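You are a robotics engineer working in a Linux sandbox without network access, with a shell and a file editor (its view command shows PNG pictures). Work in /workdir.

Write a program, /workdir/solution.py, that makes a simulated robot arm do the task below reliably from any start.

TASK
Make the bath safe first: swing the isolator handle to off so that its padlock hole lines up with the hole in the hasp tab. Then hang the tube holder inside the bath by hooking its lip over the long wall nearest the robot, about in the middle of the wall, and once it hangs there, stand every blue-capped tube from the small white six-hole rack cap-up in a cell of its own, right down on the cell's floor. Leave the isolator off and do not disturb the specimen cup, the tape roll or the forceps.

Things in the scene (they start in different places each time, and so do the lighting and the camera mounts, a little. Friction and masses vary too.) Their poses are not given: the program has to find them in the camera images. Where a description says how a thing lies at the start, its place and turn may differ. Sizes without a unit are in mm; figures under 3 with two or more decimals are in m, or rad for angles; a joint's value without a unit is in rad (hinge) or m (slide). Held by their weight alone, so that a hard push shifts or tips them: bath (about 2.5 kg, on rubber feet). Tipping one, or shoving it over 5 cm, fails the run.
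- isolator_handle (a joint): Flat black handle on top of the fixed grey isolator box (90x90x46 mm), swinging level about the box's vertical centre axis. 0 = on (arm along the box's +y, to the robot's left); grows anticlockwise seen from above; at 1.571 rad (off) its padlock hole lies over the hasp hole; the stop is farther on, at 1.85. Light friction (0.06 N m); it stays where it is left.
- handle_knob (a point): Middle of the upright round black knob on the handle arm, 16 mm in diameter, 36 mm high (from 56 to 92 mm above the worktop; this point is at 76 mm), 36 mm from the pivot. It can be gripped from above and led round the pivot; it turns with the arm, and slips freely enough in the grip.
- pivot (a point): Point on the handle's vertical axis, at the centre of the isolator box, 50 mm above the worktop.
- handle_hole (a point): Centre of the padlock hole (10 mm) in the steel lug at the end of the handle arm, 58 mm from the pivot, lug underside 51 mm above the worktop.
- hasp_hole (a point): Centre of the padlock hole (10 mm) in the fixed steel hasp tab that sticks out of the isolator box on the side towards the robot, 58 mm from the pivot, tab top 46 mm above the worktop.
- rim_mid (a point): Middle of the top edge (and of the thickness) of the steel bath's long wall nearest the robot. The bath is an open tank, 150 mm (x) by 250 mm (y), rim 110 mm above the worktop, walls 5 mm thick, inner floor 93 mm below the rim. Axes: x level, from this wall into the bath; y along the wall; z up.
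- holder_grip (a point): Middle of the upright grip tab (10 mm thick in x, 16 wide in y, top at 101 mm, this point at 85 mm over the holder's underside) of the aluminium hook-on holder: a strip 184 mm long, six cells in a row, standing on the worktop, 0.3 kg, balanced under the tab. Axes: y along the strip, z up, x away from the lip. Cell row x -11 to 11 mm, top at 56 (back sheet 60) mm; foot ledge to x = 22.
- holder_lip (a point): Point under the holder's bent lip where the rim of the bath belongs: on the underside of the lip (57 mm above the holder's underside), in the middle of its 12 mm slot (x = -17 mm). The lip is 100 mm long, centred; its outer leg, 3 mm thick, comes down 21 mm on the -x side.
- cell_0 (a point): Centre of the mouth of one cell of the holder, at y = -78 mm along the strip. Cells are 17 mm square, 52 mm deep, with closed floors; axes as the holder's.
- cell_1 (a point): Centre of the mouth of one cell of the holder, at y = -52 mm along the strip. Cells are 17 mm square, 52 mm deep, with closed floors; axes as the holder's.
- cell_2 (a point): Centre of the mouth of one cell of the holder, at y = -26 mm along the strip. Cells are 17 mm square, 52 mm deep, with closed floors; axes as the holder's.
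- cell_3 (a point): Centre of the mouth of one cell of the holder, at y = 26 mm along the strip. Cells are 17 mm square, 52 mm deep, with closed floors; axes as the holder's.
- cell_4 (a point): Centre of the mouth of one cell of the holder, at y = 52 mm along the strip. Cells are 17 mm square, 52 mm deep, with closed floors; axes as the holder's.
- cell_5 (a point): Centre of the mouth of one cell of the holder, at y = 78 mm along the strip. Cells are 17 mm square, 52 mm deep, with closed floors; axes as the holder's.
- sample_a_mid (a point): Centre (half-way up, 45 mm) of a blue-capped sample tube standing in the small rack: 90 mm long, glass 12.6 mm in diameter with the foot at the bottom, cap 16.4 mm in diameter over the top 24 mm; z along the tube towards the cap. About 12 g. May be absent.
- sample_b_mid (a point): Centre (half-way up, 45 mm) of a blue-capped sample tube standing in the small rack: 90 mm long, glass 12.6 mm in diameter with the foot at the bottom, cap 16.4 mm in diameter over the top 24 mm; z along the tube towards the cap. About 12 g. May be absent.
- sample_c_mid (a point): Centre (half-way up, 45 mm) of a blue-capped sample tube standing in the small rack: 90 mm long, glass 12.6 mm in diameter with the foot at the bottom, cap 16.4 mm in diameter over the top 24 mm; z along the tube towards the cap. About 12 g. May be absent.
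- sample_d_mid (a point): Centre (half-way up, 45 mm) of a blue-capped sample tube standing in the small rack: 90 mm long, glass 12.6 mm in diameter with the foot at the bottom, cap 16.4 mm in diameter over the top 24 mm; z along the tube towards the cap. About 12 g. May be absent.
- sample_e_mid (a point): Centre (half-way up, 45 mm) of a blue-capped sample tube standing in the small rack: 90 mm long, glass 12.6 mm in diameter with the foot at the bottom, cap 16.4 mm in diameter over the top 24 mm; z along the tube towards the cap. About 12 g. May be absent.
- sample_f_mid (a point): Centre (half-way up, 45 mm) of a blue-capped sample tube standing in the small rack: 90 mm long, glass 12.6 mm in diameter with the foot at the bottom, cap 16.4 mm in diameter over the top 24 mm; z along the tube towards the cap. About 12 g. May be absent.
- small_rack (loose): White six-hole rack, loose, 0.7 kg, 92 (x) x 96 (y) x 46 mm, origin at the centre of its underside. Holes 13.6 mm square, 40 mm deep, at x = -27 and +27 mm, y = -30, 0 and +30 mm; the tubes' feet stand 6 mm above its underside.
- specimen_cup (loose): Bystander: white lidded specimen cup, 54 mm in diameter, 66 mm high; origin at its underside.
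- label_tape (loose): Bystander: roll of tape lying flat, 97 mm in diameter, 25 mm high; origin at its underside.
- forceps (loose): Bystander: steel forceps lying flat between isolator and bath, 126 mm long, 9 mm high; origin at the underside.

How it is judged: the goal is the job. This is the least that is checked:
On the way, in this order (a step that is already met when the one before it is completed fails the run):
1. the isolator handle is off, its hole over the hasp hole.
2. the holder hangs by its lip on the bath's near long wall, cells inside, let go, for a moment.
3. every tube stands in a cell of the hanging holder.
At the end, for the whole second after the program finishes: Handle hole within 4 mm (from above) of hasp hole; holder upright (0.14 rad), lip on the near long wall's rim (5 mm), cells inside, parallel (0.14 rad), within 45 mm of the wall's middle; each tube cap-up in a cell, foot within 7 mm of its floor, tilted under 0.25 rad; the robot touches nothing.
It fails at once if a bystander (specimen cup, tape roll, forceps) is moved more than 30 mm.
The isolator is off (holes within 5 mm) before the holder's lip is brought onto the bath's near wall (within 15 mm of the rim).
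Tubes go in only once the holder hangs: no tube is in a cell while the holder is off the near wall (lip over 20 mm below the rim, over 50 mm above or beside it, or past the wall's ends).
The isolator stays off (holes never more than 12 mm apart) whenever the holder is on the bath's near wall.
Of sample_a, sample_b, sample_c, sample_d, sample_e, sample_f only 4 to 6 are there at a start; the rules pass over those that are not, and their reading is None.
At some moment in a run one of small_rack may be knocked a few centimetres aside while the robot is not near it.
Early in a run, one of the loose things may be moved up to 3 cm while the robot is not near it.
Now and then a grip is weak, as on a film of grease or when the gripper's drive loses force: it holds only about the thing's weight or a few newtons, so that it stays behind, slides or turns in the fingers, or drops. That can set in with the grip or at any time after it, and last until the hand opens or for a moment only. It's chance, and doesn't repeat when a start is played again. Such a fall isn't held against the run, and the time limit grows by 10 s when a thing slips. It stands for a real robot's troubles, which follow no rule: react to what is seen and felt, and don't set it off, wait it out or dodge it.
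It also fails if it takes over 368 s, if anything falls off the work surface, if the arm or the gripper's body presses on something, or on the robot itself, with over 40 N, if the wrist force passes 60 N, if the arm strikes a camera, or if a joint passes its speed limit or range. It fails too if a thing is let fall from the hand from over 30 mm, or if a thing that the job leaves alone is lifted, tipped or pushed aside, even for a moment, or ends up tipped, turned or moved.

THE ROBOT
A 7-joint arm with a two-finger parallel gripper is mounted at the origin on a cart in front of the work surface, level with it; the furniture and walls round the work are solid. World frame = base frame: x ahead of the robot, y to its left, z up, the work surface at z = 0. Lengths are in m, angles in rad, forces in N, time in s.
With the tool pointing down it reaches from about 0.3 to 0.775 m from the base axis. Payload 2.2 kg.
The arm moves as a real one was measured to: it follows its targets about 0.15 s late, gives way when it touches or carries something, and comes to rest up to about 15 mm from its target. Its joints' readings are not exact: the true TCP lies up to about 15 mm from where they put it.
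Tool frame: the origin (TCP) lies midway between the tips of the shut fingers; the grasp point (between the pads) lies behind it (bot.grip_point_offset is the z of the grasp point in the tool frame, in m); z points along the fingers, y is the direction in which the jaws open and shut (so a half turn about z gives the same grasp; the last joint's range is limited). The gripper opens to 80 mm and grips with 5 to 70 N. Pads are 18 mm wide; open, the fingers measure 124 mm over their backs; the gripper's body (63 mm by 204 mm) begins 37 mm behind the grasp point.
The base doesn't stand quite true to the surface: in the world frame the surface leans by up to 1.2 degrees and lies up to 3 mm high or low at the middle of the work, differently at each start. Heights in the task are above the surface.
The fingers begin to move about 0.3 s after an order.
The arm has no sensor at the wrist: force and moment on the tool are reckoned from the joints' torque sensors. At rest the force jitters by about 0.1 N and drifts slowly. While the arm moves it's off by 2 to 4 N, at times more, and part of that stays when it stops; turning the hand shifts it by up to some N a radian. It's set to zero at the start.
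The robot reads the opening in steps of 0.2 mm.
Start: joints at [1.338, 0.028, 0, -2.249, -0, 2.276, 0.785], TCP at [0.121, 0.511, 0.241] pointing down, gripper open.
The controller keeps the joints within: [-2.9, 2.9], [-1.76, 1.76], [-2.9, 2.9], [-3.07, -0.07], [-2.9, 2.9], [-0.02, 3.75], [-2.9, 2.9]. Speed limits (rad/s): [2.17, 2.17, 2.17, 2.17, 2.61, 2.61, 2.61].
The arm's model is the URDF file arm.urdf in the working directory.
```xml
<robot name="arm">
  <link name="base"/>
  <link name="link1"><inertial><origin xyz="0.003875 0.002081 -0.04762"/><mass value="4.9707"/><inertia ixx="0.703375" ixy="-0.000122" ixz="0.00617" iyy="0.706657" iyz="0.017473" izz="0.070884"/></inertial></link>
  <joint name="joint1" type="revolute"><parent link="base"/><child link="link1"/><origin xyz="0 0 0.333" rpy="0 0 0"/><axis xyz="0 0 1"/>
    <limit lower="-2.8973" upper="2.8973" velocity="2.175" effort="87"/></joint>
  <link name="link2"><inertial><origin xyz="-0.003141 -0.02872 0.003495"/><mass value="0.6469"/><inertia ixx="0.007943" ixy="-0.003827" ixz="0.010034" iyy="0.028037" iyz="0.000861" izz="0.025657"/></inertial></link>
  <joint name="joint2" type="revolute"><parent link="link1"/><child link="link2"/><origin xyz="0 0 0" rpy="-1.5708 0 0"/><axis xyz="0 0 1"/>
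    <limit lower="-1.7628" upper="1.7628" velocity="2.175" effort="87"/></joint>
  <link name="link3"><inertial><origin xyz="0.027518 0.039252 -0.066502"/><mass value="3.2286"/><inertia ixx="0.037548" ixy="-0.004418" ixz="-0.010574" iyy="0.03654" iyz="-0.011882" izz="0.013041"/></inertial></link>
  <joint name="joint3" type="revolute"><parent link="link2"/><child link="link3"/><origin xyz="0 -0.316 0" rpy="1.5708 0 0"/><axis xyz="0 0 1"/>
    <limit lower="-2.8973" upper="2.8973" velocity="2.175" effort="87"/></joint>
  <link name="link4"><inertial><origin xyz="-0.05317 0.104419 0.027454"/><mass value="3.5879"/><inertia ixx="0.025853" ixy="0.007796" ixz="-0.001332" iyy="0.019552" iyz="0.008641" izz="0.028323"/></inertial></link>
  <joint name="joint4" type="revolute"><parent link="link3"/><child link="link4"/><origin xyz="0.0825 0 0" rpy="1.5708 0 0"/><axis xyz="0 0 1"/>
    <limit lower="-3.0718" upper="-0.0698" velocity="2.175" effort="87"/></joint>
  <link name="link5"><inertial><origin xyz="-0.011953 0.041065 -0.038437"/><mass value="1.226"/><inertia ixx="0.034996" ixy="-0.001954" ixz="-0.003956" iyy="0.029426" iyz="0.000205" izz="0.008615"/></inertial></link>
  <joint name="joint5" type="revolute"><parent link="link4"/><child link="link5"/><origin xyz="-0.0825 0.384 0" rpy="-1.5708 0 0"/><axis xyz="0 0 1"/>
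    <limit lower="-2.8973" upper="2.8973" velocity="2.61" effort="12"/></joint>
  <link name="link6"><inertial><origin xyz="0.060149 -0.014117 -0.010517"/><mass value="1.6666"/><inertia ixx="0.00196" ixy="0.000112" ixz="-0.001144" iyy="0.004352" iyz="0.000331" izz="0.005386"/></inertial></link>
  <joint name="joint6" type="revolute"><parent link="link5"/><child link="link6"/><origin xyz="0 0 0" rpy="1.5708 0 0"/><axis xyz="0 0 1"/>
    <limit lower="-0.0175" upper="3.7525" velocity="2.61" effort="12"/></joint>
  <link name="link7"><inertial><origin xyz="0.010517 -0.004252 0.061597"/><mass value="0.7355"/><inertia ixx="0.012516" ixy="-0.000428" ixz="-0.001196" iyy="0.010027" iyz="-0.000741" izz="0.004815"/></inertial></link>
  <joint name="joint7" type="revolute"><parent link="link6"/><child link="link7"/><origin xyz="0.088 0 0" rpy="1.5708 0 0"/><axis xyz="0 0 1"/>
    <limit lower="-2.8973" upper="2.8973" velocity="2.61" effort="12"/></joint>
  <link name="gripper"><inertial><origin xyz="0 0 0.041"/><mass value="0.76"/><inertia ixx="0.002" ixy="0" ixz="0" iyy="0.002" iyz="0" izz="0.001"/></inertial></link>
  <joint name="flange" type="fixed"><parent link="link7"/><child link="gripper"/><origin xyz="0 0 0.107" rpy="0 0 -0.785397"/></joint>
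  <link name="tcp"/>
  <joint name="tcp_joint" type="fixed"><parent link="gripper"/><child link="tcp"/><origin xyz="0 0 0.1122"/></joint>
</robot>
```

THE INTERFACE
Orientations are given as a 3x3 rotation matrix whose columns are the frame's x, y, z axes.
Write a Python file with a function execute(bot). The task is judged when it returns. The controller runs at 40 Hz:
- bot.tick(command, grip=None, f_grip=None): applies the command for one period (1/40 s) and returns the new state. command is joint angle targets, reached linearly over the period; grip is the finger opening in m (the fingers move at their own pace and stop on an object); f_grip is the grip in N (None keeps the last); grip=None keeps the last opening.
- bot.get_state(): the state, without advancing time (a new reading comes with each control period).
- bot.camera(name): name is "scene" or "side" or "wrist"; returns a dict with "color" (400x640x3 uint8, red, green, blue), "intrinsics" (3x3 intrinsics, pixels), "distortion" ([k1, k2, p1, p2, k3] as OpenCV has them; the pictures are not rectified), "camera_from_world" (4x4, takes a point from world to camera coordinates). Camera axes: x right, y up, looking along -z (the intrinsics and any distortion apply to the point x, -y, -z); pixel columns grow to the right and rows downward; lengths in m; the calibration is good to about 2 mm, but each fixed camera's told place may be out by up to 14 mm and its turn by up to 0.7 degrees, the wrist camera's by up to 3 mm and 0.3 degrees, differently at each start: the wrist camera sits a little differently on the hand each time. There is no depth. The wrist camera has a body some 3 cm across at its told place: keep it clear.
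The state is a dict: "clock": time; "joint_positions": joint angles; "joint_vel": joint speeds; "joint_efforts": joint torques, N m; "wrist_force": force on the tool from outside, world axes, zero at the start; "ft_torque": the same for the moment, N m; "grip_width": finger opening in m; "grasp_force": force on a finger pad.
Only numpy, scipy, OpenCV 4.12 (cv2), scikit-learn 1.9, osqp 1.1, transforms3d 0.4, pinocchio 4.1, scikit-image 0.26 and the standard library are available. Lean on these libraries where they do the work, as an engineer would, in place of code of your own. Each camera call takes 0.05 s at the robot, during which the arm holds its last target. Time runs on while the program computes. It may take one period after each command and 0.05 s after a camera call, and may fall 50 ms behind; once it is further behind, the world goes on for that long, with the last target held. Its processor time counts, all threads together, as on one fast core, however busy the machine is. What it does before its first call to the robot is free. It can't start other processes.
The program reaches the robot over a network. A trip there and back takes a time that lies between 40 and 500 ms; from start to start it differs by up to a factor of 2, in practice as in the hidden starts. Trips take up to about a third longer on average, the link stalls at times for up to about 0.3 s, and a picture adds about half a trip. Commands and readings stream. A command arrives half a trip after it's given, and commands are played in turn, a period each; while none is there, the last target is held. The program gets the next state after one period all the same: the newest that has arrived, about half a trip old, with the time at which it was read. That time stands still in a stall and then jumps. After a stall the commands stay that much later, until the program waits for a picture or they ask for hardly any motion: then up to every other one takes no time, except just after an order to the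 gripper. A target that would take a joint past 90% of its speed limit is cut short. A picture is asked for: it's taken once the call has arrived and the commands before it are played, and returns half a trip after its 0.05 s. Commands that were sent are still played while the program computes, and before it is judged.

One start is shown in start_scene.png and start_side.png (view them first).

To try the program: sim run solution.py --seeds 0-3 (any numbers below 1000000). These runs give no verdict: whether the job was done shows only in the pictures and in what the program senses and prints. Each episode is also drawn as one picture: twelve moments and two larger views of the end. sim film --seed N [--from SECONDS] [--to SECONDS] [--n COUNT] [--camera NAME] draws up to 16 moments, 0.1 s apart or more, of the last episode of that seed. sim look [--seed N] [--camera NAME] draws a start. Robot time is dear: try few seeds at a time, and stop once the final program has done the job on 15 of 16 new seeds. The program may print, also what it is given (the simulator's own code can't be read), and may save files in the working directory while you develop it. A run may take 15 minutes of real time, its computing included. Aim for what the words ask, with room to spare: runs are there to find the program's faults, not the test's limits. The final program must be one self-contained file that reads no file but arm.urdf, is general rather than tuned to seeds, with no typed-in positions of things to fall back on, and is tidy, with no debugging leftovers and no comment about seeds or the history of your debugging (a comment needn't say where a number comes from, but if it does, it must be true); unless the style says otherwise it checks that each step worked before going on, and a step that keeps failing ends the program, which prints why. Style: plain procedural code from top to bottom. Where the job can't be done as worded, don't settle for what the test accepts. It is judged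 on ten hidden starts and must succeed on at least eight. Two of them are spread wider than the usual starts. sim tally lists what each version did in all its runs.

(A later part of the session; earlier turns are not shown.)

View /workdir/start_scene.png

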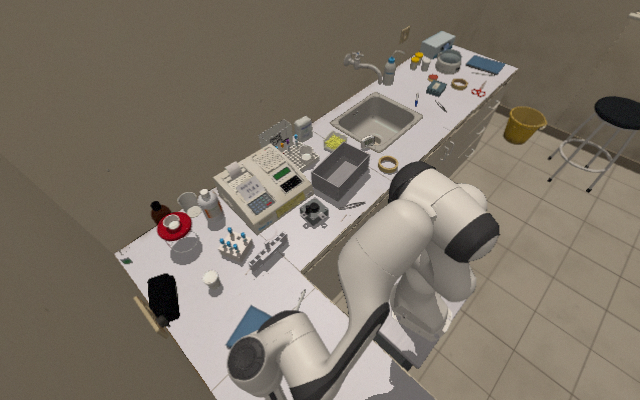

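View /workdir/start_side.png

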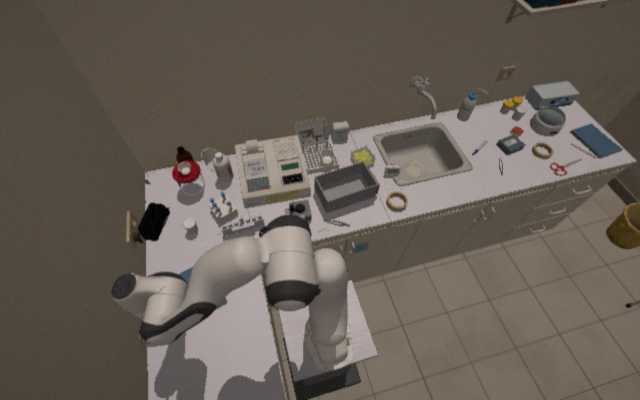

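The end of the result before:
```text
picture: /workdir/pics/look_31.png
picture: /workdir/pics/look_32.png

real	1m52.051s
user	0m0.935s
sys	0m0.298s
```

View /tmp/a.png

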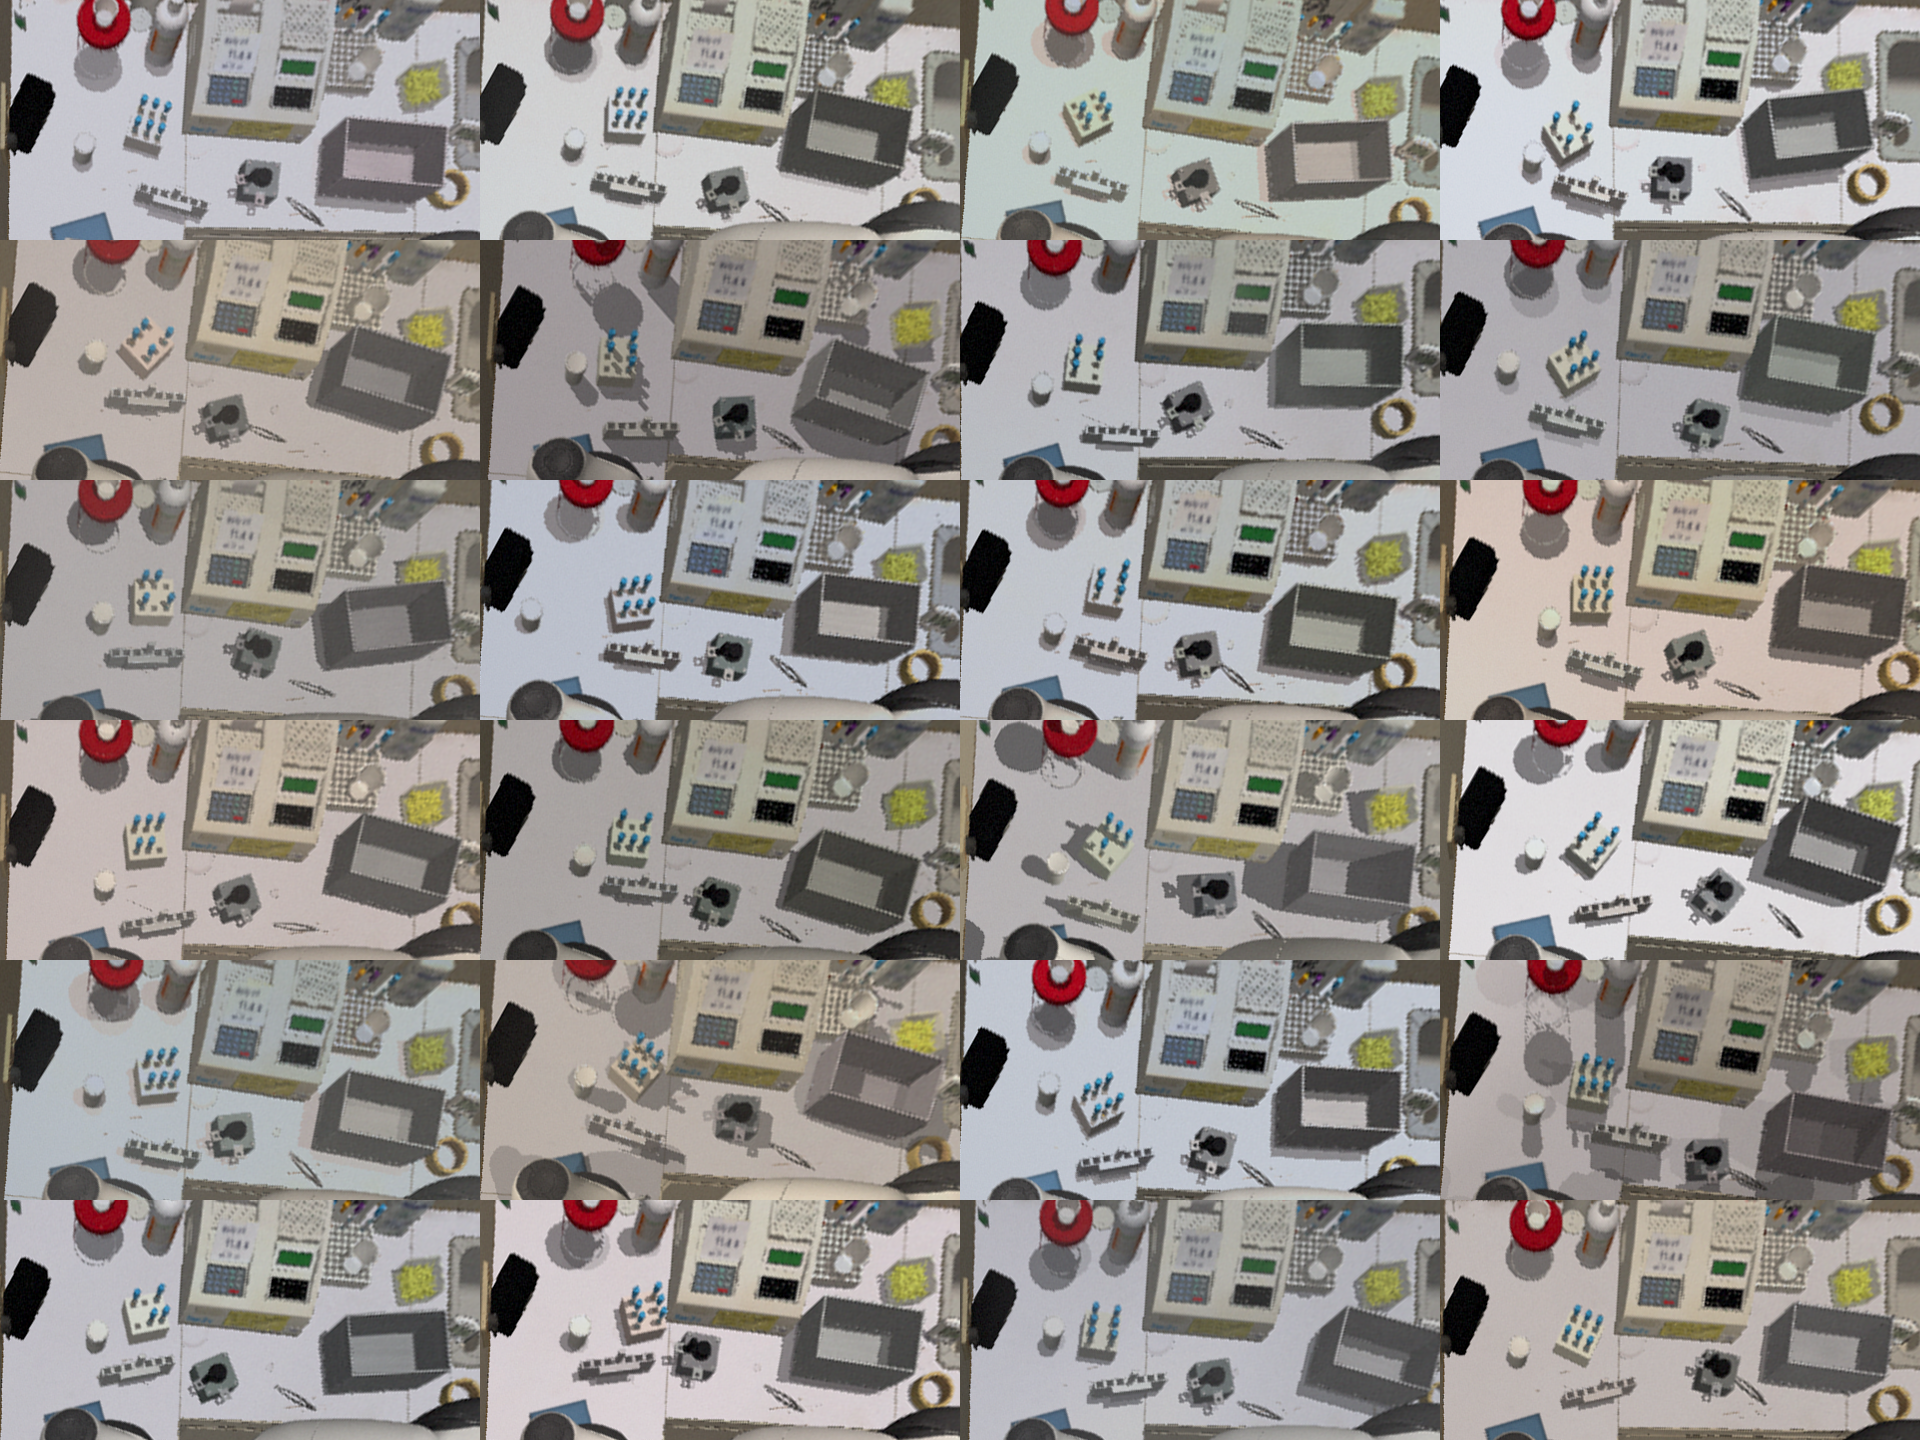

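```bash
cd /workdir; cat > dev/mot.py <<'E'
from types import SimpleNamespace
DT = 1 / 40
ARM = pin.buildModelFromUrdf("arm.urdf")
ARM_DATA = ARM.createData()
TCP, FLANGE = ARM.getFrameId("tcp"), ARM.getFrameId("gripper")
LOW = np.array([-2.9, -1.76, -2.9, -3.07, -2.9, -0.02, -2.9]) + 0.06
HIGH = np.array([2.9, 1.76, 2.9, -0.07, 2.9, 3.75, 2.9]) - 0.06
JOINT_SPRING, HAND_SPRING = np.diag([40.0, 30, 50, 25, 35, 25, 10]), np.diag([750.0] * 3 + [15.0] * 3)
JOINT_DAMPER, HAND_DAMPER = np.diag([4.0, 6, 5, 5, 3, 2, 1]), np.diag([37.0] * 3 + [2.0] * 3)
DRAG = np.array([[-0.8, -2.7, -0.75, 0.1, -0.8, -0.9, -0.4], [0.8, -0.8, 0.75, 1.9, 0.8, 0.9, 0.6]])

def fk(q):
    pin.framesForwardKinematics(ARM, ARM_DATA, q)
    return ARM_DATA.oMf[TCP].homogeneous.copy()

def jacobian(q, where):
    return pin.computeFrameJacobian(ARM, ARM_DATA, q, where, pin.LOCAL_WORLD_ALIGNED).copy()

def pose_error(goal, T):
    return np.r_[goal[:3, 3] - T[:3, 3], pin.log3(goal[:3, :3] @ T[:3, :3].T)]

def ik(goal, q):
    free = [0, 1, 3, 4, 5, 6]
    q = q.copy()
    for _ in range(60):
        error = pose_error(goal, fk(q))
        if np.abs(error).max() < 1e-6:
            break
        J = jacobian(q, TCP)[:, free]
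        step = np.linalg.solve(J.T @ J + 1e-5 * np.eye(6), J.T @ error)
        q[free] += step * min(1, 0.3 / np.abs(step).max())
    return q

def hand(position, yaw, tilt=0.0):
    T = frame(*position, yaw)
    T[:3, :3] = T[:3, :3] @ np.diag([1.0, -1, -1]) @ pin.exp3(np.array([0, tilt, 0.0]))
    return T

def spring(q):
    J = jacobian(q, FLANGE)
    return JOINT_SPRING + J.T @ HAND_SPRING @ J

def tick(r, target=None, **grip):
    if target is not None:
        r.target = np.clip(r.target + np.clip(target - r.target, -1.7 * DT, 1.7 * DT), LOW, HIGH)
    r.state = r.bot.tick(r.target, **grip)
    r.q = np.array(r.state["joint_positions"])

def rest(r):
    start, recent = r.state["clock"], []
    while r.state["clock"] < start + 2.0:
        before = r.state["clock"]
        tick(r)
        if r.state["clock"] > before:
            recent = recent[-3:] + [r.q]
        if r.state["clock"] > start + 0.3 and len(recent) == 4 and np.ptp(recent, axis=0).max() < 1.5e-4:
            return

def ease(seconds):
    u = np.linspace(0, 1, int(seconds / DT) + 2)
    return 10 * u ** 3 - 15 * u ** 4 + 6 * u ** 5

def follow(r, path):
    path = np.vstack([path[:1]] * 2 + [path] + [path[-1:]] * 2)
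    v = np.gradient(path, DT, axis=0)
    a = np.gradient(v, DT, axis=0)
    moves = np.ptp(path, axis=0) > 1e-4
    ahead = path[np.minimum(np.arange(len(path)) + 4, len(path) - 1)] - path
    way = np.zeros(7)
    for q, speed, accel, coming in zip(path, v, a, ahead):
        way = np.where(moves & (np.abs(coming) > 2e-5), np.sign(coming), way)
        J = jacobian(q, FLANGE)
        torque = r.drag.mean(0) + way * np.ptp(r.drag, axis=0) / 2
        torque += (JOINT_DAMPER + J.T @ HAND_DAMPER @ J) @ speed + pin.crba(ARM, ARM_DATA, q) @ accel
        tick(r, q + np.linalg.solve(spring(q), torque))
    rest(r)
    slid = (way != 0) & ((r.q - path[0]) * way > 5e-4)
    torque = spring(r.q) @ (r.target - r.q)
    for j in np.flatnonzero(slid):
        k = int(way[j] > 0)
        r.drag[k, j] += 0.5 * np.clip(torque[j] - r.drag[k, j], -0.6, 0.6)

def move(r, goal, speed=0.25):
    start = fk(r.q)
    error = pose_error(goal, start)
    path = [r.q]
    for u in ease(0.35 + max(np.linalg.norm(error[:3]) / speed, np.linalg.norm(error[3:]) / 0.8))[1:]:
        T = np.eye(4)
        T[:3, 3], T[:3, :3] = start[:3, 3] + u * error[:3], pin.exp3(u * error[3:]) @ start[:3, :3]
        path.append(ik(T, path[-1]))
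    follow(r, np.array(path))

def trim(r, goal):
    step = np.zeros(7)
    step[[0, 1, 3]] = np.linalg.solve(jacobian(r.q, TCP)[:3, [0, 1, 3]], goal[:3, 3] - fk(r.q)[:3, 3])
    follow(r, r.q + np.outer(ease(0.25), step))
E
cat > dev/p2_main.py <<'E'
import pickle,time
cv2.setNumThreads(1)
def execute(bot):
    np.set_printoptions(precision=2,suppress=True,linewidth=170)
    s=bot.get_state();r=SimpleNamespace(bot=bot,state=s,q=np.array(s['joint_positions']),target=np.array(s['joint_positions']),drag=DRAG.copy())
    def go(T,speed=.25,n=0):
        move(r,T,speed);e=[pose_error(T,fk(r.q))*1e3]
        for i in range(n):trim(r,T);e.append(pose_error(T,fk(r.q))[:3]*1e3)
        print(round(r.state['clock'],1),*e)
    def pic(tag):
        bot.tag=tag;p=bot.camera('wrist');return make_view(p,inv(p['camera_from_world'])@np.diag([1,-1,-1,1.]))
    def grip(g,f=20):
        tick(r,grip=g,f_grip=f)
        for i in range(45):tick(r)
    pic('start')
    V=[]
    for y in (.33,.03,-.27):
        go(hand((.47,y,.33),0,.35));V.append(pic('survey'))
    sp=np.array([.03,.03,.015,.03,.03,.3]);P={}
    for name,S,h,yr,i in [('holder',HOLDER,.056,.8,0),('bath',BATH,.11,.7,2),('iso',ISO,.046,.7,1),('rack',RACK,.046,1.57,0)]:
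        v=V[i];c=search(v,S,h,v['camera'][:2,3],.2,np.arange(-yr,yr,.06),[0])
        b=max([fit(v,S,T,sp)+(s,) for s,T in c],key=lambda a:a[1]*a[2]);P[name]=b[0];print(name,b[0][:3,3],yaw_of(b[0]),b[1:])
    def over(n,p,dy,tilt=0):
        return hand(apply(P[n],np.array(p)*MM),yaw_of(P[n])+dy,tilt)
    go(over('bath',(-60,0,230),1.57));pic('bath')
    go(over('bath',(-60,40,190),1.57,.3),n=1);pic('bath')
    go(over('iso',(-20,0,190),1.57));pic('iso')
    go(over('iso',(0,20,135),1.57),.1,n=2);pic('iso')
    go(over('iso',(-30,0,135),.6));pic('iso')
    go(over('iso',(-70,0,135),0,.3));pic('iso')
    go(over('holder',(0,0,180),0));pic('holder')
    go(over('holder',(0,0,180),1.57));pic('holder')
    go(over('holder',(0,0,130),1.57),.1,n=2);pic('holder')
    go(over('holder',(-30,-30,150),1.57,.35));pic('holder')
    go(hand((.50,.3,.25),0,.7));pic('back')
    go(hand((.50,.42,.25),0,.7));pic('back')
    yw=(yaw_of(P['rack'])+1.57-1.0+1.57)%np.pi-1.57+1.0-yaw_of(P['rack'])
    go(over('rack',(0,0,200),yw));pic('rack')
    go(over('rack',(27,0,150),yw),.1,n=2);pic('rack')
    for g in (.05,.03,.01):grip(g);pic('rack')
    print(r.drag)
E
cat > dev/rec.py <<'E'

import pickle as _pickle, time as _time, traceback as _tb
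_inner=execute
class _Rec:
    def __init__(s,bot): s.b=bot;s.log=[];s.pics=[];s.tag='';s.grip_point_offset=bot.grip_point_offset
    def get_state(s): return s.b.get_state()
    def tick(s,c,**k):
        st=s.b.tick(c,**k);s.log.append((np.array(c),st,k));return st
    def camera(s,n):
        import sys
        c=s.b.camera(n);d=dict(c);d['n']=n;d['tag']=s.tag;d['s']=s.b.get_state();d['i']=len(s.log)
        f=sys._getframe(1);st=[]
        while f and len(st)<5: st.append(f.f_code.co_name);f=f.f_back
        d['stack']=st;s.pics.append(d);return c
def execute(bot):
    r=_Rec(bot);globals()['_REC']=r
    try:_inner(r)
    except Exception: print(_tb.format_exc())
    finally:
        _pickle.dump((r.log,r.pics),open('data/last.pkl','wb'))
E
cat dev/vis.py dev/mot.py dev/p2_main.py dev/rec.py > dev/p2.py
for s in 11 8; do sim run dev/p2.py --seeds $s; mv data/last.pkl data/p2_$s.pkl; done
```

```text
seed 11: ran (48.61 s, 1.08 s of it while the program computed)
  peaks (forces smoothed over 0.04 s; joint_speed as a share of its limit): {'wrist_N': 9.81, 'joint_speed': 0.75}
  printed:
    2.7 [ 0.59  0.62  0.27  3.56  0.44 -0.11]
    5.0 [ 1.31  0.89 -0.39  2.55 -0.38 -3.7 ]
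    7.2 [ 0.12  0.39 -0.05  0.01 -0.04 -1.06]
    holder [ 0.41  0.27 -0.  ] 0.09728729249116642 (0.7751216292381287, 0.6071594026353624)
    bath [ 0.53 -0.27  0.  ] -0.21636493059025214 (0.8349314332008362, 0.8429862780448718)
    iso [ 0.46  0.03 -0.  ] 0.16014577787079293 (0.6678758859634399, 0.5859129112887095)
    rack [0.58 0.35 0.  ] -1.5381203746960928 (0.5893548727035522, 0.4296503637590979)
    11.1 [ 0.21 -0.03 -0.25 -2.35  1.26  2.97]
    13.3 [-0.63  0.    0.03 -3.6   2.81 -1.52] [-0.34  0.16  0.21]
    15.3 [-0.02 -0.75 -0.04 -0.02 -0.51  2.1 ]
    18.5 [-0.59  0.07 -0.07 -0.36  0.85 -0.57] [-0.39  0.06  0.06] [-0.38  0.05  0.07]
    20.7 [-0.65 -0.35 -0.07  0.71  1.38  0.95]
    22.7 [ 0.29 -0.27 -0.7  -1.1   0.68  1.11]
    24.8 [-0.09 -0.17  0.14  3.04  0.06 -1.73]
    27.8 [-0.14 -0.47  0.27  0.22  0.77  1.58]
    30.8 [ 0.41 -0.31 -0.08 -0.38  1.59  1.86] [ 0.01 -0.41 -0.35] [ 0.03 -0.35 -0.32]
    32.3 [-0.17  0.41 -0.16 -3.12  2.95 -7.08]
    36.1 [   2.28   -0.9     0.58  220.19  -11.91 -260.35]
    37.7 [-0.46 -0.29  1.11  1.89  2.02  0.29]
    39.7 [-0.19 -0.3   0.33  3.16  0.98  2.48]
    42.7 [ 0.74  0.45 -0.5   2.28  0.34  3.49] [ 0.32  0.22 -0.39] [ 0.17  0.13 -0.19]
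    [[-0.91 -2.31 -0.75  0.11 -0.79 -0.81 -0.34]
     [ 0.36 -0.86  0.75  1.97  0.92  0.86  0.57]]
seed 11 drawn, picture: /workdir/pics/film_3_11.png
1 run
seed 8: ran (48.58 s, 1.37 s of it while the program computed)
  peaks (forces smoothed over 0.04 s; joint_speed as a share of its limit): {'wrist_N': 8.09, 'joint_speed': 0.76}
  printed:
    2.6 [0.64 0.58 0.29 3.09 0.56 2.02]
    4.9 [ 1.33  0.91 -0.4   2.6  -0.35 -3.68]
    7.1 [ 0.12  0.41 -0.04  0.   -0.05 -1.04]
    holder [0.44 0.33 0.01] -0.14145695970898461 (0.6816348433494568, 0.5623649491204156)
    bath [ 0.54 -0.27  0.01] 0.16169088043312516 (0.8958669304847717, 0.7537510211651142)
    iso [0.47 0.06 0.  ] 0.45436352305988925 (0.7107813358306885, 0.5813884505306381)
    rack [0.61 0.36 0.01] -0.9897412719631336 (0.5622947216033936, 0.4366023397853232)
    11.6 [ 0.46 -0.19 -0.02 -3.32  0.21  3.18]
    13.7 [-0.41 -0.21 -0.03 -5.28  0.71 -0.49] [-0.11  0.1   0.09]
    15.9 [-0.16 -0.65  0.26 -0.38 -0.94  1.03]
    19.0 [-0.34 -0.1  -0.3  -0.36  0.39 -1.11] [-0.16 -0.07 -0.17] [-0.16 -0.07 -0.17]
    21.2 [-0.76 -0.44  0.11  0.53  1.51  0.69]
    23.1 [ 0.14 -0.04 -0.72 -0.84  1.46 -0.01]
    25.3 [-0.24 -0.05  0.27  3.97  1.15 -2.11]
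    28.3 [-0.26 -0.42  0.41  0.89  1.48  0.7 ]
    31.2 [ 0.41 -0.3  -0.05 -0.35  2.08  1.3 ] [ 0.08 -0.56 -0.39] [ 0.16 -0.49 -0.3 ]
    32.7 [ 0.01  0.14  0.05 -2.08  2.45 -8.63]
    36.1 [  1.02  -1.81   2.28  80.1  -12.06 -93.83]
    37.6 [-0.13 -0.8   0.89  2.95  1.87 -1.16]
    39.8 [-0.57 -0.45  0.05  0.6   2.32  7.75]
    42.9 [ 0.44 -0.05 -0.31  0.91  1.02  3.08] [ 0.38 -0.09 -0.4 ] [ 0.37 -0.1  -0.4 ]
    [[-0.85 -2.38 -0.75  0.11 -0.81 -0.84 -0.34]
     [ 0.51 -1.07  0.75  1.95  0.83  0.83  0.61]]
seed 8 drawn, picture: /workdir/pics/film_4_8.png
1 run
```

```bash
cd /workdir; cat > dev/show.py <<'E'
import sys,pickle,cv2,numpy as np
log,pics=pickle.load(open(sys.argv[1],'rb'))
idx=eval(sys.argv[2]) if len(sys.argv)>2 else range(len(pics))
cols=int(sys.argv[3]) if len(sys.argv)>3 else 3
ims=[]
for i in idx:
    if i>=len(pics):break
    p=pics[i];im=p['color'][...,::-1].astype(float);im=(im*min(2.2,215/np.percentile(im,97))).clip(0,255).astype(np.uint8).copy()
    cv2.putText(im,'%d %.1fs %s %s'%(i,p['s']['clock'],p['tag'],'/'.join(p['stack'][1:3])),(4,14),0,.5,(0,255,255));ims.append(im)
while len(ims)%cols:ims.append(ims[0]*0)
cv2.imwrite('/tmp/a.png',np.vstack([np.hstack(ims[i:i+cols]) for i in range(0,len(ims),cols)]))
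E
python3 dev/show.py data/p2_11.pkl "range(1,19)"
```

View /tmp/a.png

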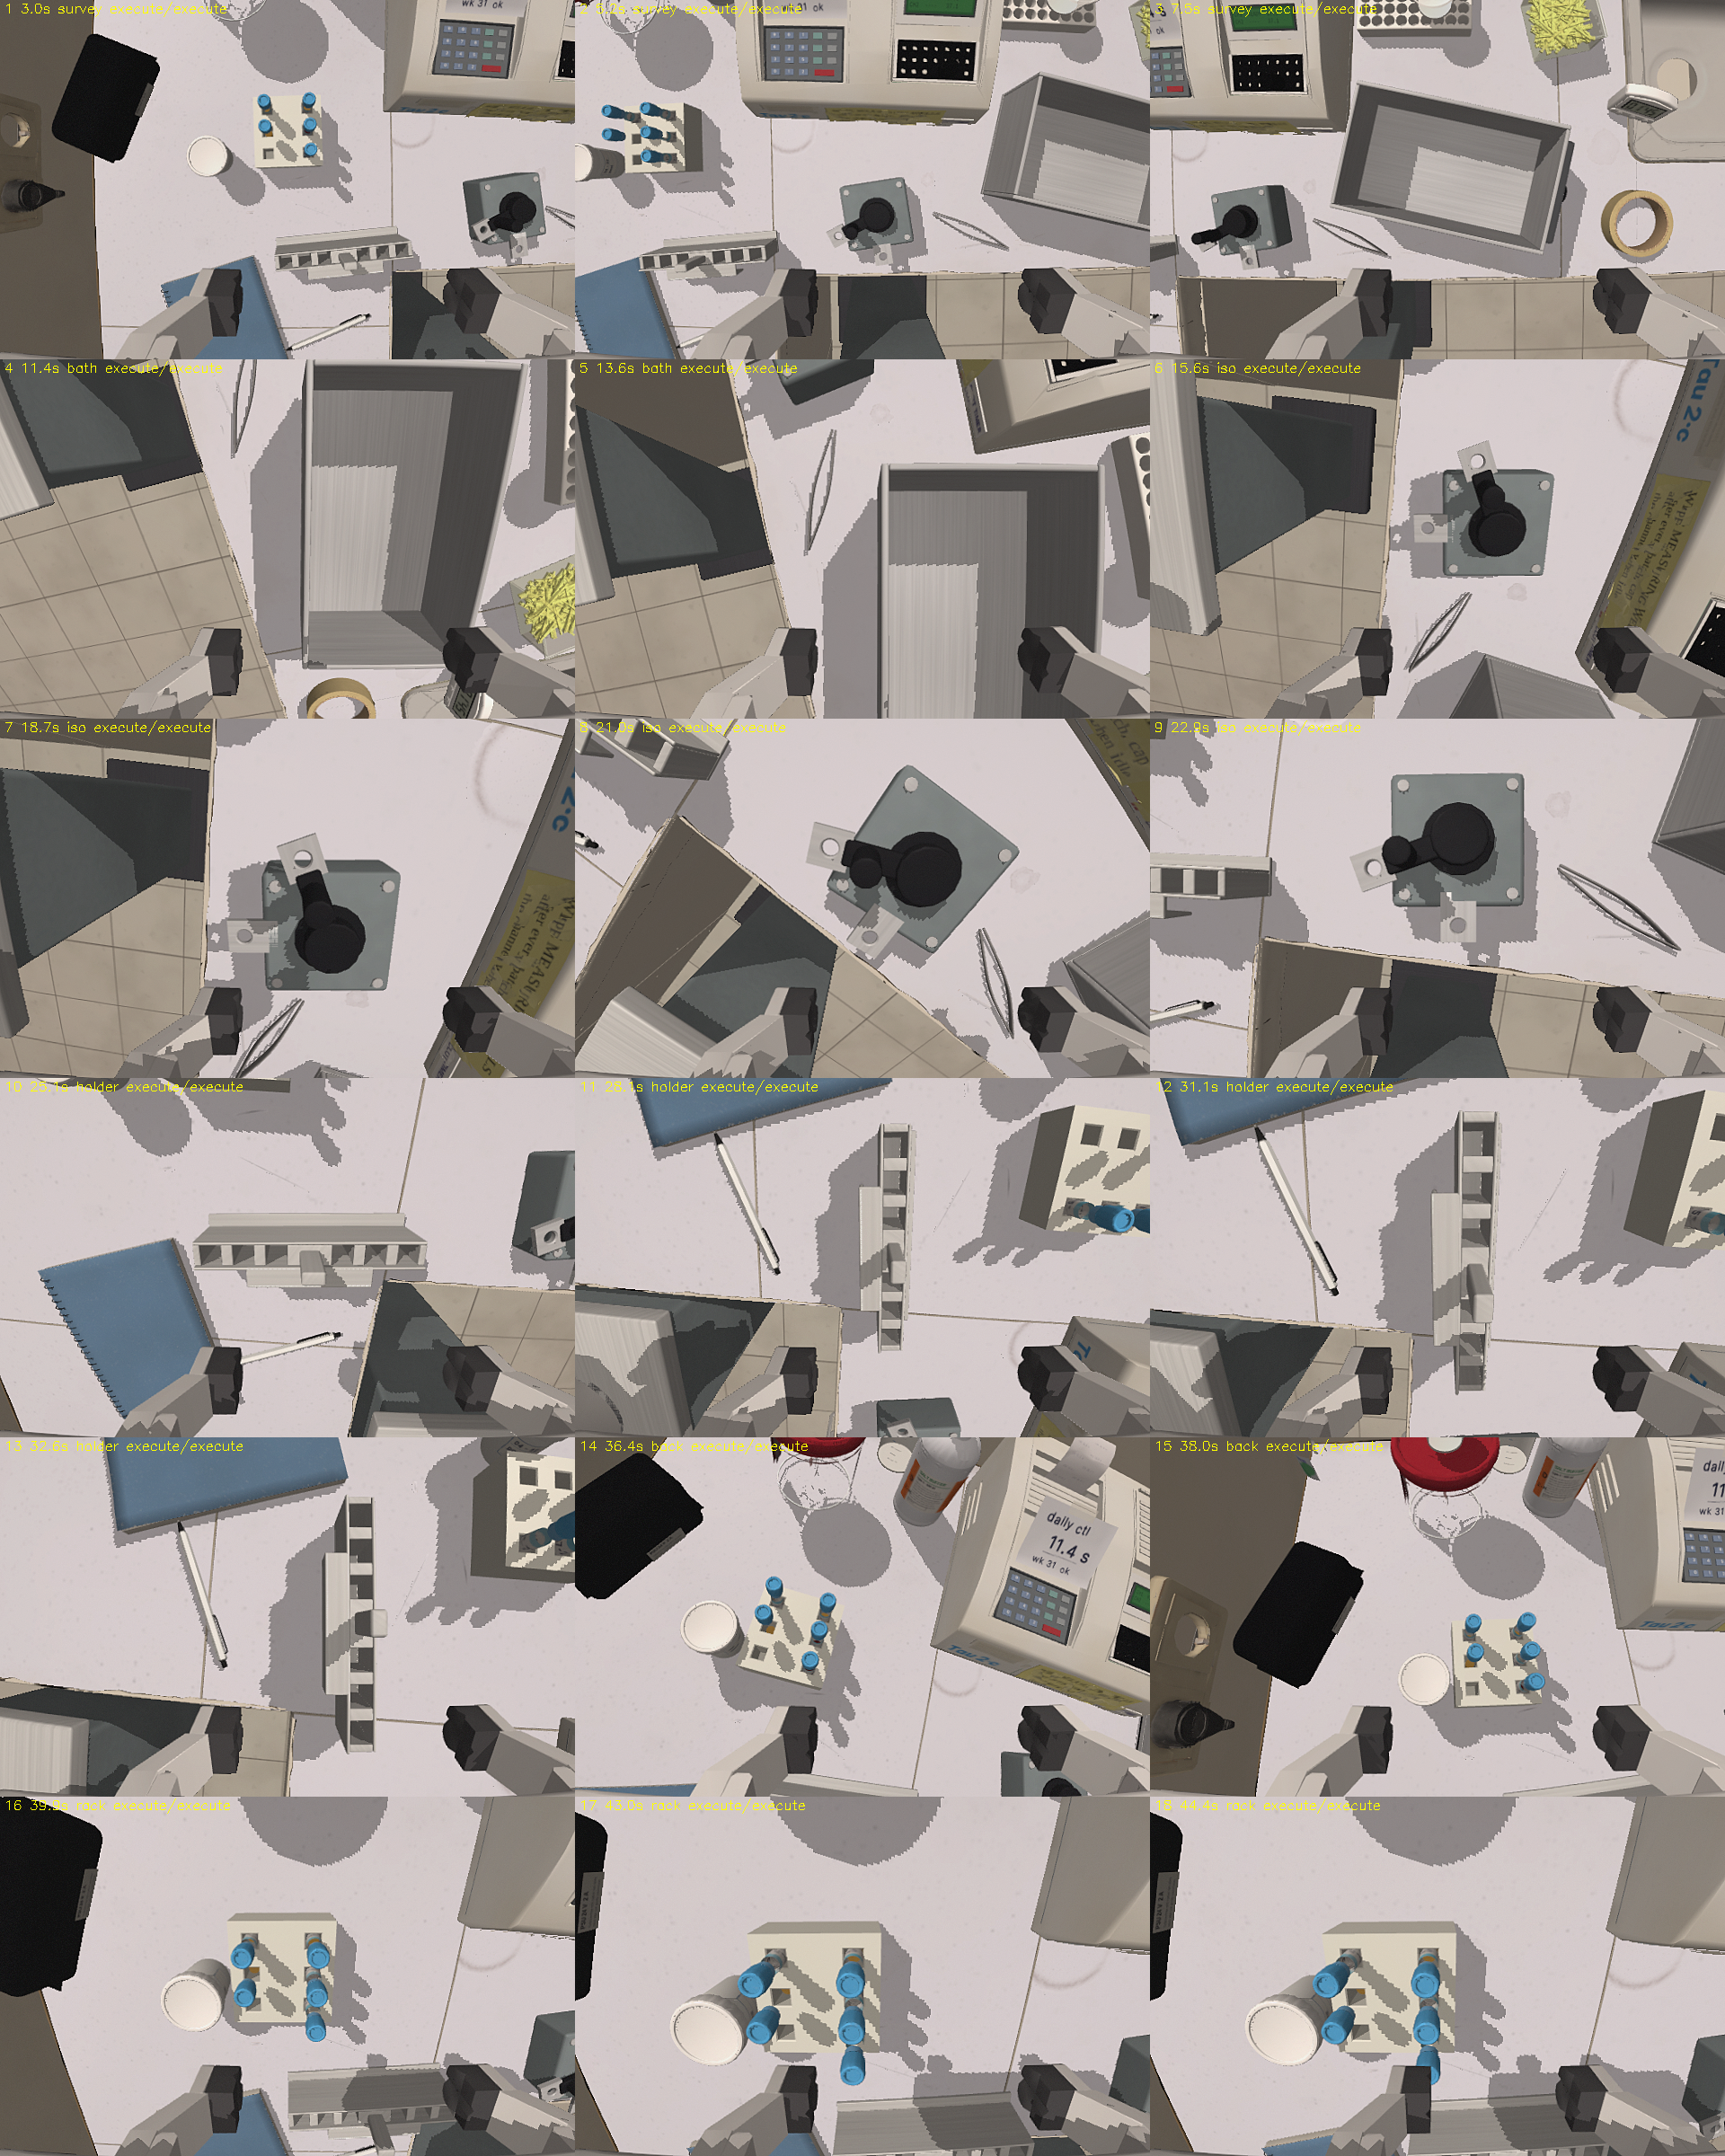

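```bash
cd /workdir; cat > dev/shapes.py <<'E'
from vis import *
P0=dict(h_end=92,h_div=91,h_out=11,h_in=8.5,h_ledge=22,h_ledgez=4,h_ledgey=92,h_lipx=-26,h_lipz=60,h_lipy=50,h_leg=39,h_tabx=5,h_taby=8,h_tabz=101,h_cell=8.5,h_back=60,
 b_hx=75,b_hy=125,b_w=5,b_floor=17,b_bot=5,
 i_half=44.3,i_top=45,i_sxy=36,i_sr=4,i_sz=47,i_r1=24,i_z1=50,i_r2=19,i_z2=62,i_hl=70,i_hw=12,i_hin=40,i_hr=5,
 a_w=8,a_l=50,a_z=56,a_kr=8,a_kz=92,a_lw=12,a_l0=46,a_l1=70,a_lz=54,a_hr=5,
 r_hx=46,r_hy=48,r_h=6.8,c_r=8.2,c_top=95,c_bot=72,c_r2=8.2)
def holder(p):
    g=lambda k:p['h_'+k]
    S=[box(-g('out'),-g('in'),-g('end'),g('end'),0,g('back')),box(g('in'),g('out'),-g('end'),g('end'),0,56),box(-g('in'),g('ledge'),-g('ledgey'),g('ledgey'),0,g('ledgez')),
       box(g('lipx'),-g('out'),-g('lipy'),g('lipy'),57,g('lipz')),box(g('lipx'),-23,-g('lipy'),g('lipy'),g('leg'),57),box(-g('tabx'),g('tabx'),-g('taby'),g('taby'),56,g('tabz'))]
    c=g('cell')
    S+=[box(-g('in'),g('in'),a,b,0,56) for a,b in [(-g('div'),-78-c),(-78+c,-52-c),(-52+c,-26-c),(-26+c,26-c),(26+c,52-c),(52+c,78-c),(78+c,g('div'))]]
    return S
def bath(p):
    x,y,w,f,b=[p['b_'+k] for k in ('hx','hy','w','floor','bot')]
    return [box(*a,b,z,step=5.01) for *a,z in [(-x,w-x,-y,y,110),(x-w,x,-y,y,110),(w-x,x-w,-y,w-y,110),(w-x,x-w,y-w,y,110),(w-x,x-w,w-y,y-w,f)]]
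def iso(p):
    g=lambda k:p['i_'+k];h=g('half');c=h-2.5
    return [prism([(c,-h),(h,-c),(h,c),(c,h),(-c,h),(-h,c),(-h,-c),(-c,-h)],0,g('top'),shade=-.15,top=.25),disc(0,0,g('r1'),45,g('z1'),shade=-2,top=0),disc(0,0,g('r2'),45,g('z2'),shade=-2,top=0),
       box(-g('hl'),-g('hin'),-g('hw'),g('hw'),43,46.2,shade=0.35,top=0),disc(-58,0,g('hr'),46.2,46.25,shade=.4,top=0)]+[disc(x*g('sxy'),y*g('sxy'),g('sr'),g('sz')-.05,g('sz'),shade=.5,top=0) for x in (-1,1) for y in (-1,1)]
def handle(p):
    g=lambda k:p['a_'+k]
    return [box(-g('w'),g('w'),0,g('l'),50,g('z'),shade=-2,top=0),disc(0,36,g('kr'),56,g('kz'),shade=-2,top=0),box(-g('lw'),g('lw'),g('l0'),g('l1'),51,g('lz'),shade=.36,top=0),disc(0,58,g('hr'),g('lz'),g('lz')+.05,shade=.41,top=0)]
def rack(p):
    x,y,h=p['r_hx'],p['r_hy'],p['r_h']
    S=[box(a,b,-y,y,0,46) for a,b in ((-x,-27-h),(h-27,27-h),(27+h,x))]
    return S+[box(c-h,c+h,a,b,0,46) for c in (-27,27) for a,b in ((-y,-30-h),(h-30,-h),(h,30-h),(30+h,y))]+[box(-40,40,-40,40,0,6,top=0)]
FINGERS=[(  [box(-12,12,*sorted((s*38,s*56)),-22,2,shade=-2,top=0),box(-14,14,*sorted((s*44,s*68)),-60,-18,shade=-2,top=0)]) for s in (-1,1)]
FINGERS=FINGERS[0]+FINGERS[1]
E
cat > dev/ba.py <<'E'
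import sys,time; sys.path.insert(0,'dev')
from kin import *
import vis
from shapes import *
cv2.setNumThreads(1)
CV=np.diag([1,-1,-1,1.]);sp=np.array([.03,.03,.015,.03,.03,.3])
p=dict(P0);mk=dict(holder=holder,bath=bath,iso=iso,rack=rack,handle=handle)
def show(T): return np.r_[T[:3,3]*1e3,Rotation.from_matrix(T[:3,:3]).as_euler('xyz',degrees=True)].round(1)
obs=[];seeds=[]
def blue(v):
    im=v['image'];return (im[...,2]-im[...,0])/(im[...,2]+im[...,0]+10)
for si,f in enumerate(['p1','p2_11','p2_8']):
    log,pics=pickle.load(open(f'data/{f}.pkl','rb'));pics=[x for x in pics if x['n']=='wrist']
    if f=='p1': pics=pics[:10];tags=['rack holder','holder iso','bath iso','bath','iso','iso','holder','holder','rack','rack'];first=dict(holder=0,rack=0,iso=1,bath=2)
    else: pics=pics[1:17];tags=['rack holder','iso','bath']+[x['tag'].replace('back','rack') for x in pics[3:]];first=dict(holder=0,rack=0,iso=1,bath=2)
    V=[make_view(x,inv(x['camera_from_world'])@CV) for x in pics]
    for v,x in zip(V,pics):
        v['q']=x['s']['joint_positions'];v['tool']=fk(v['q'])
        v['valid']*=cv2.dilate((blue(v)>.2).astype(np.uint8),np.ones((7,7)))==0
    mount=inv(V[0]['tool'])@V[0]['camera'];print(show(mount),pics[0]['intrinsics'].ravel()[[0,2,5]],pics[0]['distortion'][0]);poses={}
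    for name,h,yr in [('holder',.056,.8),('bath',.11,.7),('iso',.046,.7),('rack',.046,1.57)]:
        v=V[first[name]];S=mk[name](p);c=search(v,S,h,v['camera'][:2,3],.2,np.arange(-yr,yr,.06),[0])
        T=max([fit(v,S,T,sp)+(s,) for s,T in c],key=lambda a:a[1]*a[2])[0];poses[name]=T
        for i,v in enumerate(V):
            if name in tags[i]:
                c=[T]+[frame(*u[:3,3],yaw_of(T)) for s,u in search(v,S,h,T[:2,3],.02,[yaw_of(T)],[T[2,3]],2)]
                U,s=max([fit(v,S,u,sp,[(FINGERS,v['tool'])]) for u in c],key=lambda a:a[1]);obs.append(dict(si=si,name=name,v=v,T=U,i=i))
                if name=='iso':
                    H,s2=max([fit(v,handle(p),U@frame(yaw=a),np.array([1e-4]*5+[.2]),[(S,U)]) for a in np.arange(-.1,.5,.08)],key=lambda a:a[1]);obs.append(dict(si=si,name='handle',v=v,T=H,i=i,iso=obs[-1]));poses['handle']=H
                print(f,name,i,show(U),round(s,2),(round(yaw_of(inv(U)@H),3),round(s2,2)) if name=='iso' else '')
    seeds.append(dict(mount=mount,poses=poses))
pickle.dump((obs,seeds),open('/tmp/obs.pkl','wb'))
E
python3 dev/ba.py
```

```text
[ 72.6 -21.7 -91.8 -19.7   0.   90. ] [324.7719 318.8075 201.7641] -0.056351621531436316
p1 holder 0 [502.3 188.3  13.1   0.2   0.1  11.6] 0.72 
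p1 holder 1 [493.8 185.1  11.   -0.5  -0.1  11.5] 0.68 
p1 holder 6 [498.4 187.5  11.3   0.1  -0.4  11.8] 0.56 
p1 holder 7 [501.6 186.5  11.9   0.3  -0.3  11.7] 0.62 
p1 bath 2 [ 580.7 -279.8    7.    -0.1   -0.5  -12.5] 0.85 
p1 bath 3 [ 583.9 -280.6    8.    -0.2   -0.4  -12.3] 0.57 
p1 iso 1 [472.6   8.5  11.7   0.1  -0.3  11.2] 0.7 (np.float64(0.194), 0.77)
p1 iso 2 [461.9   6.3   3.    1.2  -0.6  11.1] 0.53 (np.float64(0.205), 0.8)
p1 iso 4 [474.6   7.4   9.1   0.1  -0.8  11.5] 0.64 (np.float64(0.183), 0.55)
p1 iso 5 [472.3   9.4  10.1   0.2  -1.1  11.4] 0.67 (np.float64(0.204), 0.51)
p1 rack 0 [584.5 373.9  16.8  -0.1  -1.1  40.6] 0.86 
p1 rack 8 [588.2 370.4  16.3  -0.2  -0.7  40.6] 0.66 
p1 rack 9 [585.1 371.6  16.2  -0.1  -0.6  40.7] 0.6 
[ 72.6 -21.7 -91.8 -19.7   0.   90. ] [324.7719 318.8075 201.7641] -0.056351621531436316
p2_11 holder 0 [410.4 273.3  -1.3  -0.6  -1.    5.6] 0.82 
p2_11 holder 9 [407.2 277.7  -3.1  -0.9  -1.3   6.2] 0.76 
p2_11 holder 10 [412.5 277.4  -1.4  -0.5  -1.1   6. ] 0.72 
p2_11 holder 11 [411.6 278.2  -1.4  -0.3  -1.3   6.2] 0.66 
p2_11 holder 12 [411.5 279.6  -2.2  -0.5  -1.7   6. ] 0.7 
p2_11 bath 2 [ 526.5 -266.4    4.3   -1.8   -1.1  -12.4] 0.83 
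p2_11 bath 3 [ 532.2 -264.5    4.8   -1.5   -1.4  -12.2] 0.89 
p2_11 bath 4 [ 533.7 -263.5    3.8   -1.1   -1.6  -12.3] 0.79 
p2_11 iso 1 [464.1  28.8   4.4  -1.6  -0.6   9.1] 0.69 (np.float64(0.351), 0.78)
p2_11 iso 5 [467.   32.7   0.7  -0.7  -0.2   9.4] 0.65 (np.float64(0.338), 0.78)
p2_11 iso 6 [468.1  32.8  -0.1  -1.1  -1.1   9.6] 0.55 (np.float64(0.331), 0.88)
p2_11 iso 7 [464.6  33.8   0.6  -0.7  -1.2   9.6] 0.7 (np.float64(0.339), 0.76)
p2_11 iso 8 [462.8  37.5  -0.4  -1.4  -0.5   9.6] 0.7 (np.float64(0.329), 0.61)
p2_11 rack 0 [577.  348.3   1.1   0.1  -0.2 -88.1] 0.81 
p2_11 rack 13 [565.9 374.5  -1.5   1.7  -0.1 -88.3] 0.78 
p2_11 rack 14 [567.1 375.7   2.1   0.9  -1.2 -88.4] 0.88 
p2_11 rack 15 [565.  368.3   0.9   1.2  -0.5 -88.1] 0.46 
[ 72.6 -21.7 -91.8 -19.7   0.   90. ] [324.7719 318.8075 201.7641] -0.056351621531436316
p2_8 holder 0 [439.3 333.2   6.4  -0.1  -0.1  -8.1] 0.67 
p2_8 holder 9 [438.1 337.1   5.   -0.1  -0.2  -7.8] 0.74 
p2_8 holder 10 [438.9 335.    5.3  -0.2   0.1  -7.9] 0.72 
p2_8 holder 11 [438.1 336.6   6.3   0.3   0.1  -7.6] 0.64 
p2_8 holder 12 [438.6 337.9   5.8   0.1  -1.1  -7.8] 0.81 
p2_8 bath 2 [ 538.7 -271.4    7.4   -1.4    0.3    9.3] 0.9 
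p2_8 bath 3 [ 541.1 -271.1    7.    -1.4   -0.1    9.3] 0.88 
p2_8 bath 4 [ 542.1 -270.     6.5   -1.    -0.2    9.4] 0.82 
p2_8 iso 1 [471.8  58.4   6.9  -0.2  -1.8  26. ] 0.66 (np.float64(0.022), 0.53)
p2_8 iso 5 [472.2  60.    5.3  -0.3  -0.3  26.6] 0.64 (np.float64(0.045), 0.61)
p2_8 iso 6 [472.9  60.4   5.   -0.7  -0.3  26.4] 0.57 (np.float64(0.032), 0.73)
p2_8 iso 7 [470.6  62.1   5.5  -0.3  -0.2  26.5] 0.61 (np.float64(0.047), 0.49)
p2_8 iso 8 [469.3  64.8   5.8  -0.5   0.6  26.6] 0.63 (np.float64(0.049), 0.47)
p2_8 rack 0 [611.8 358.3   7.1   0.    0.6 -56.8] 0.62 
p2_8 rack 13 [609.2 376.6   3.8  -0.2  -0.2 -56.6] 0.25 
p2_8 rack 14 [607.4 374.    7.    0.3  -1.  -56.7] 0.35 
p2_8 rack 15 [599.9 366.8   6.2   0.9  -0.5 -56.7] 0.17
```

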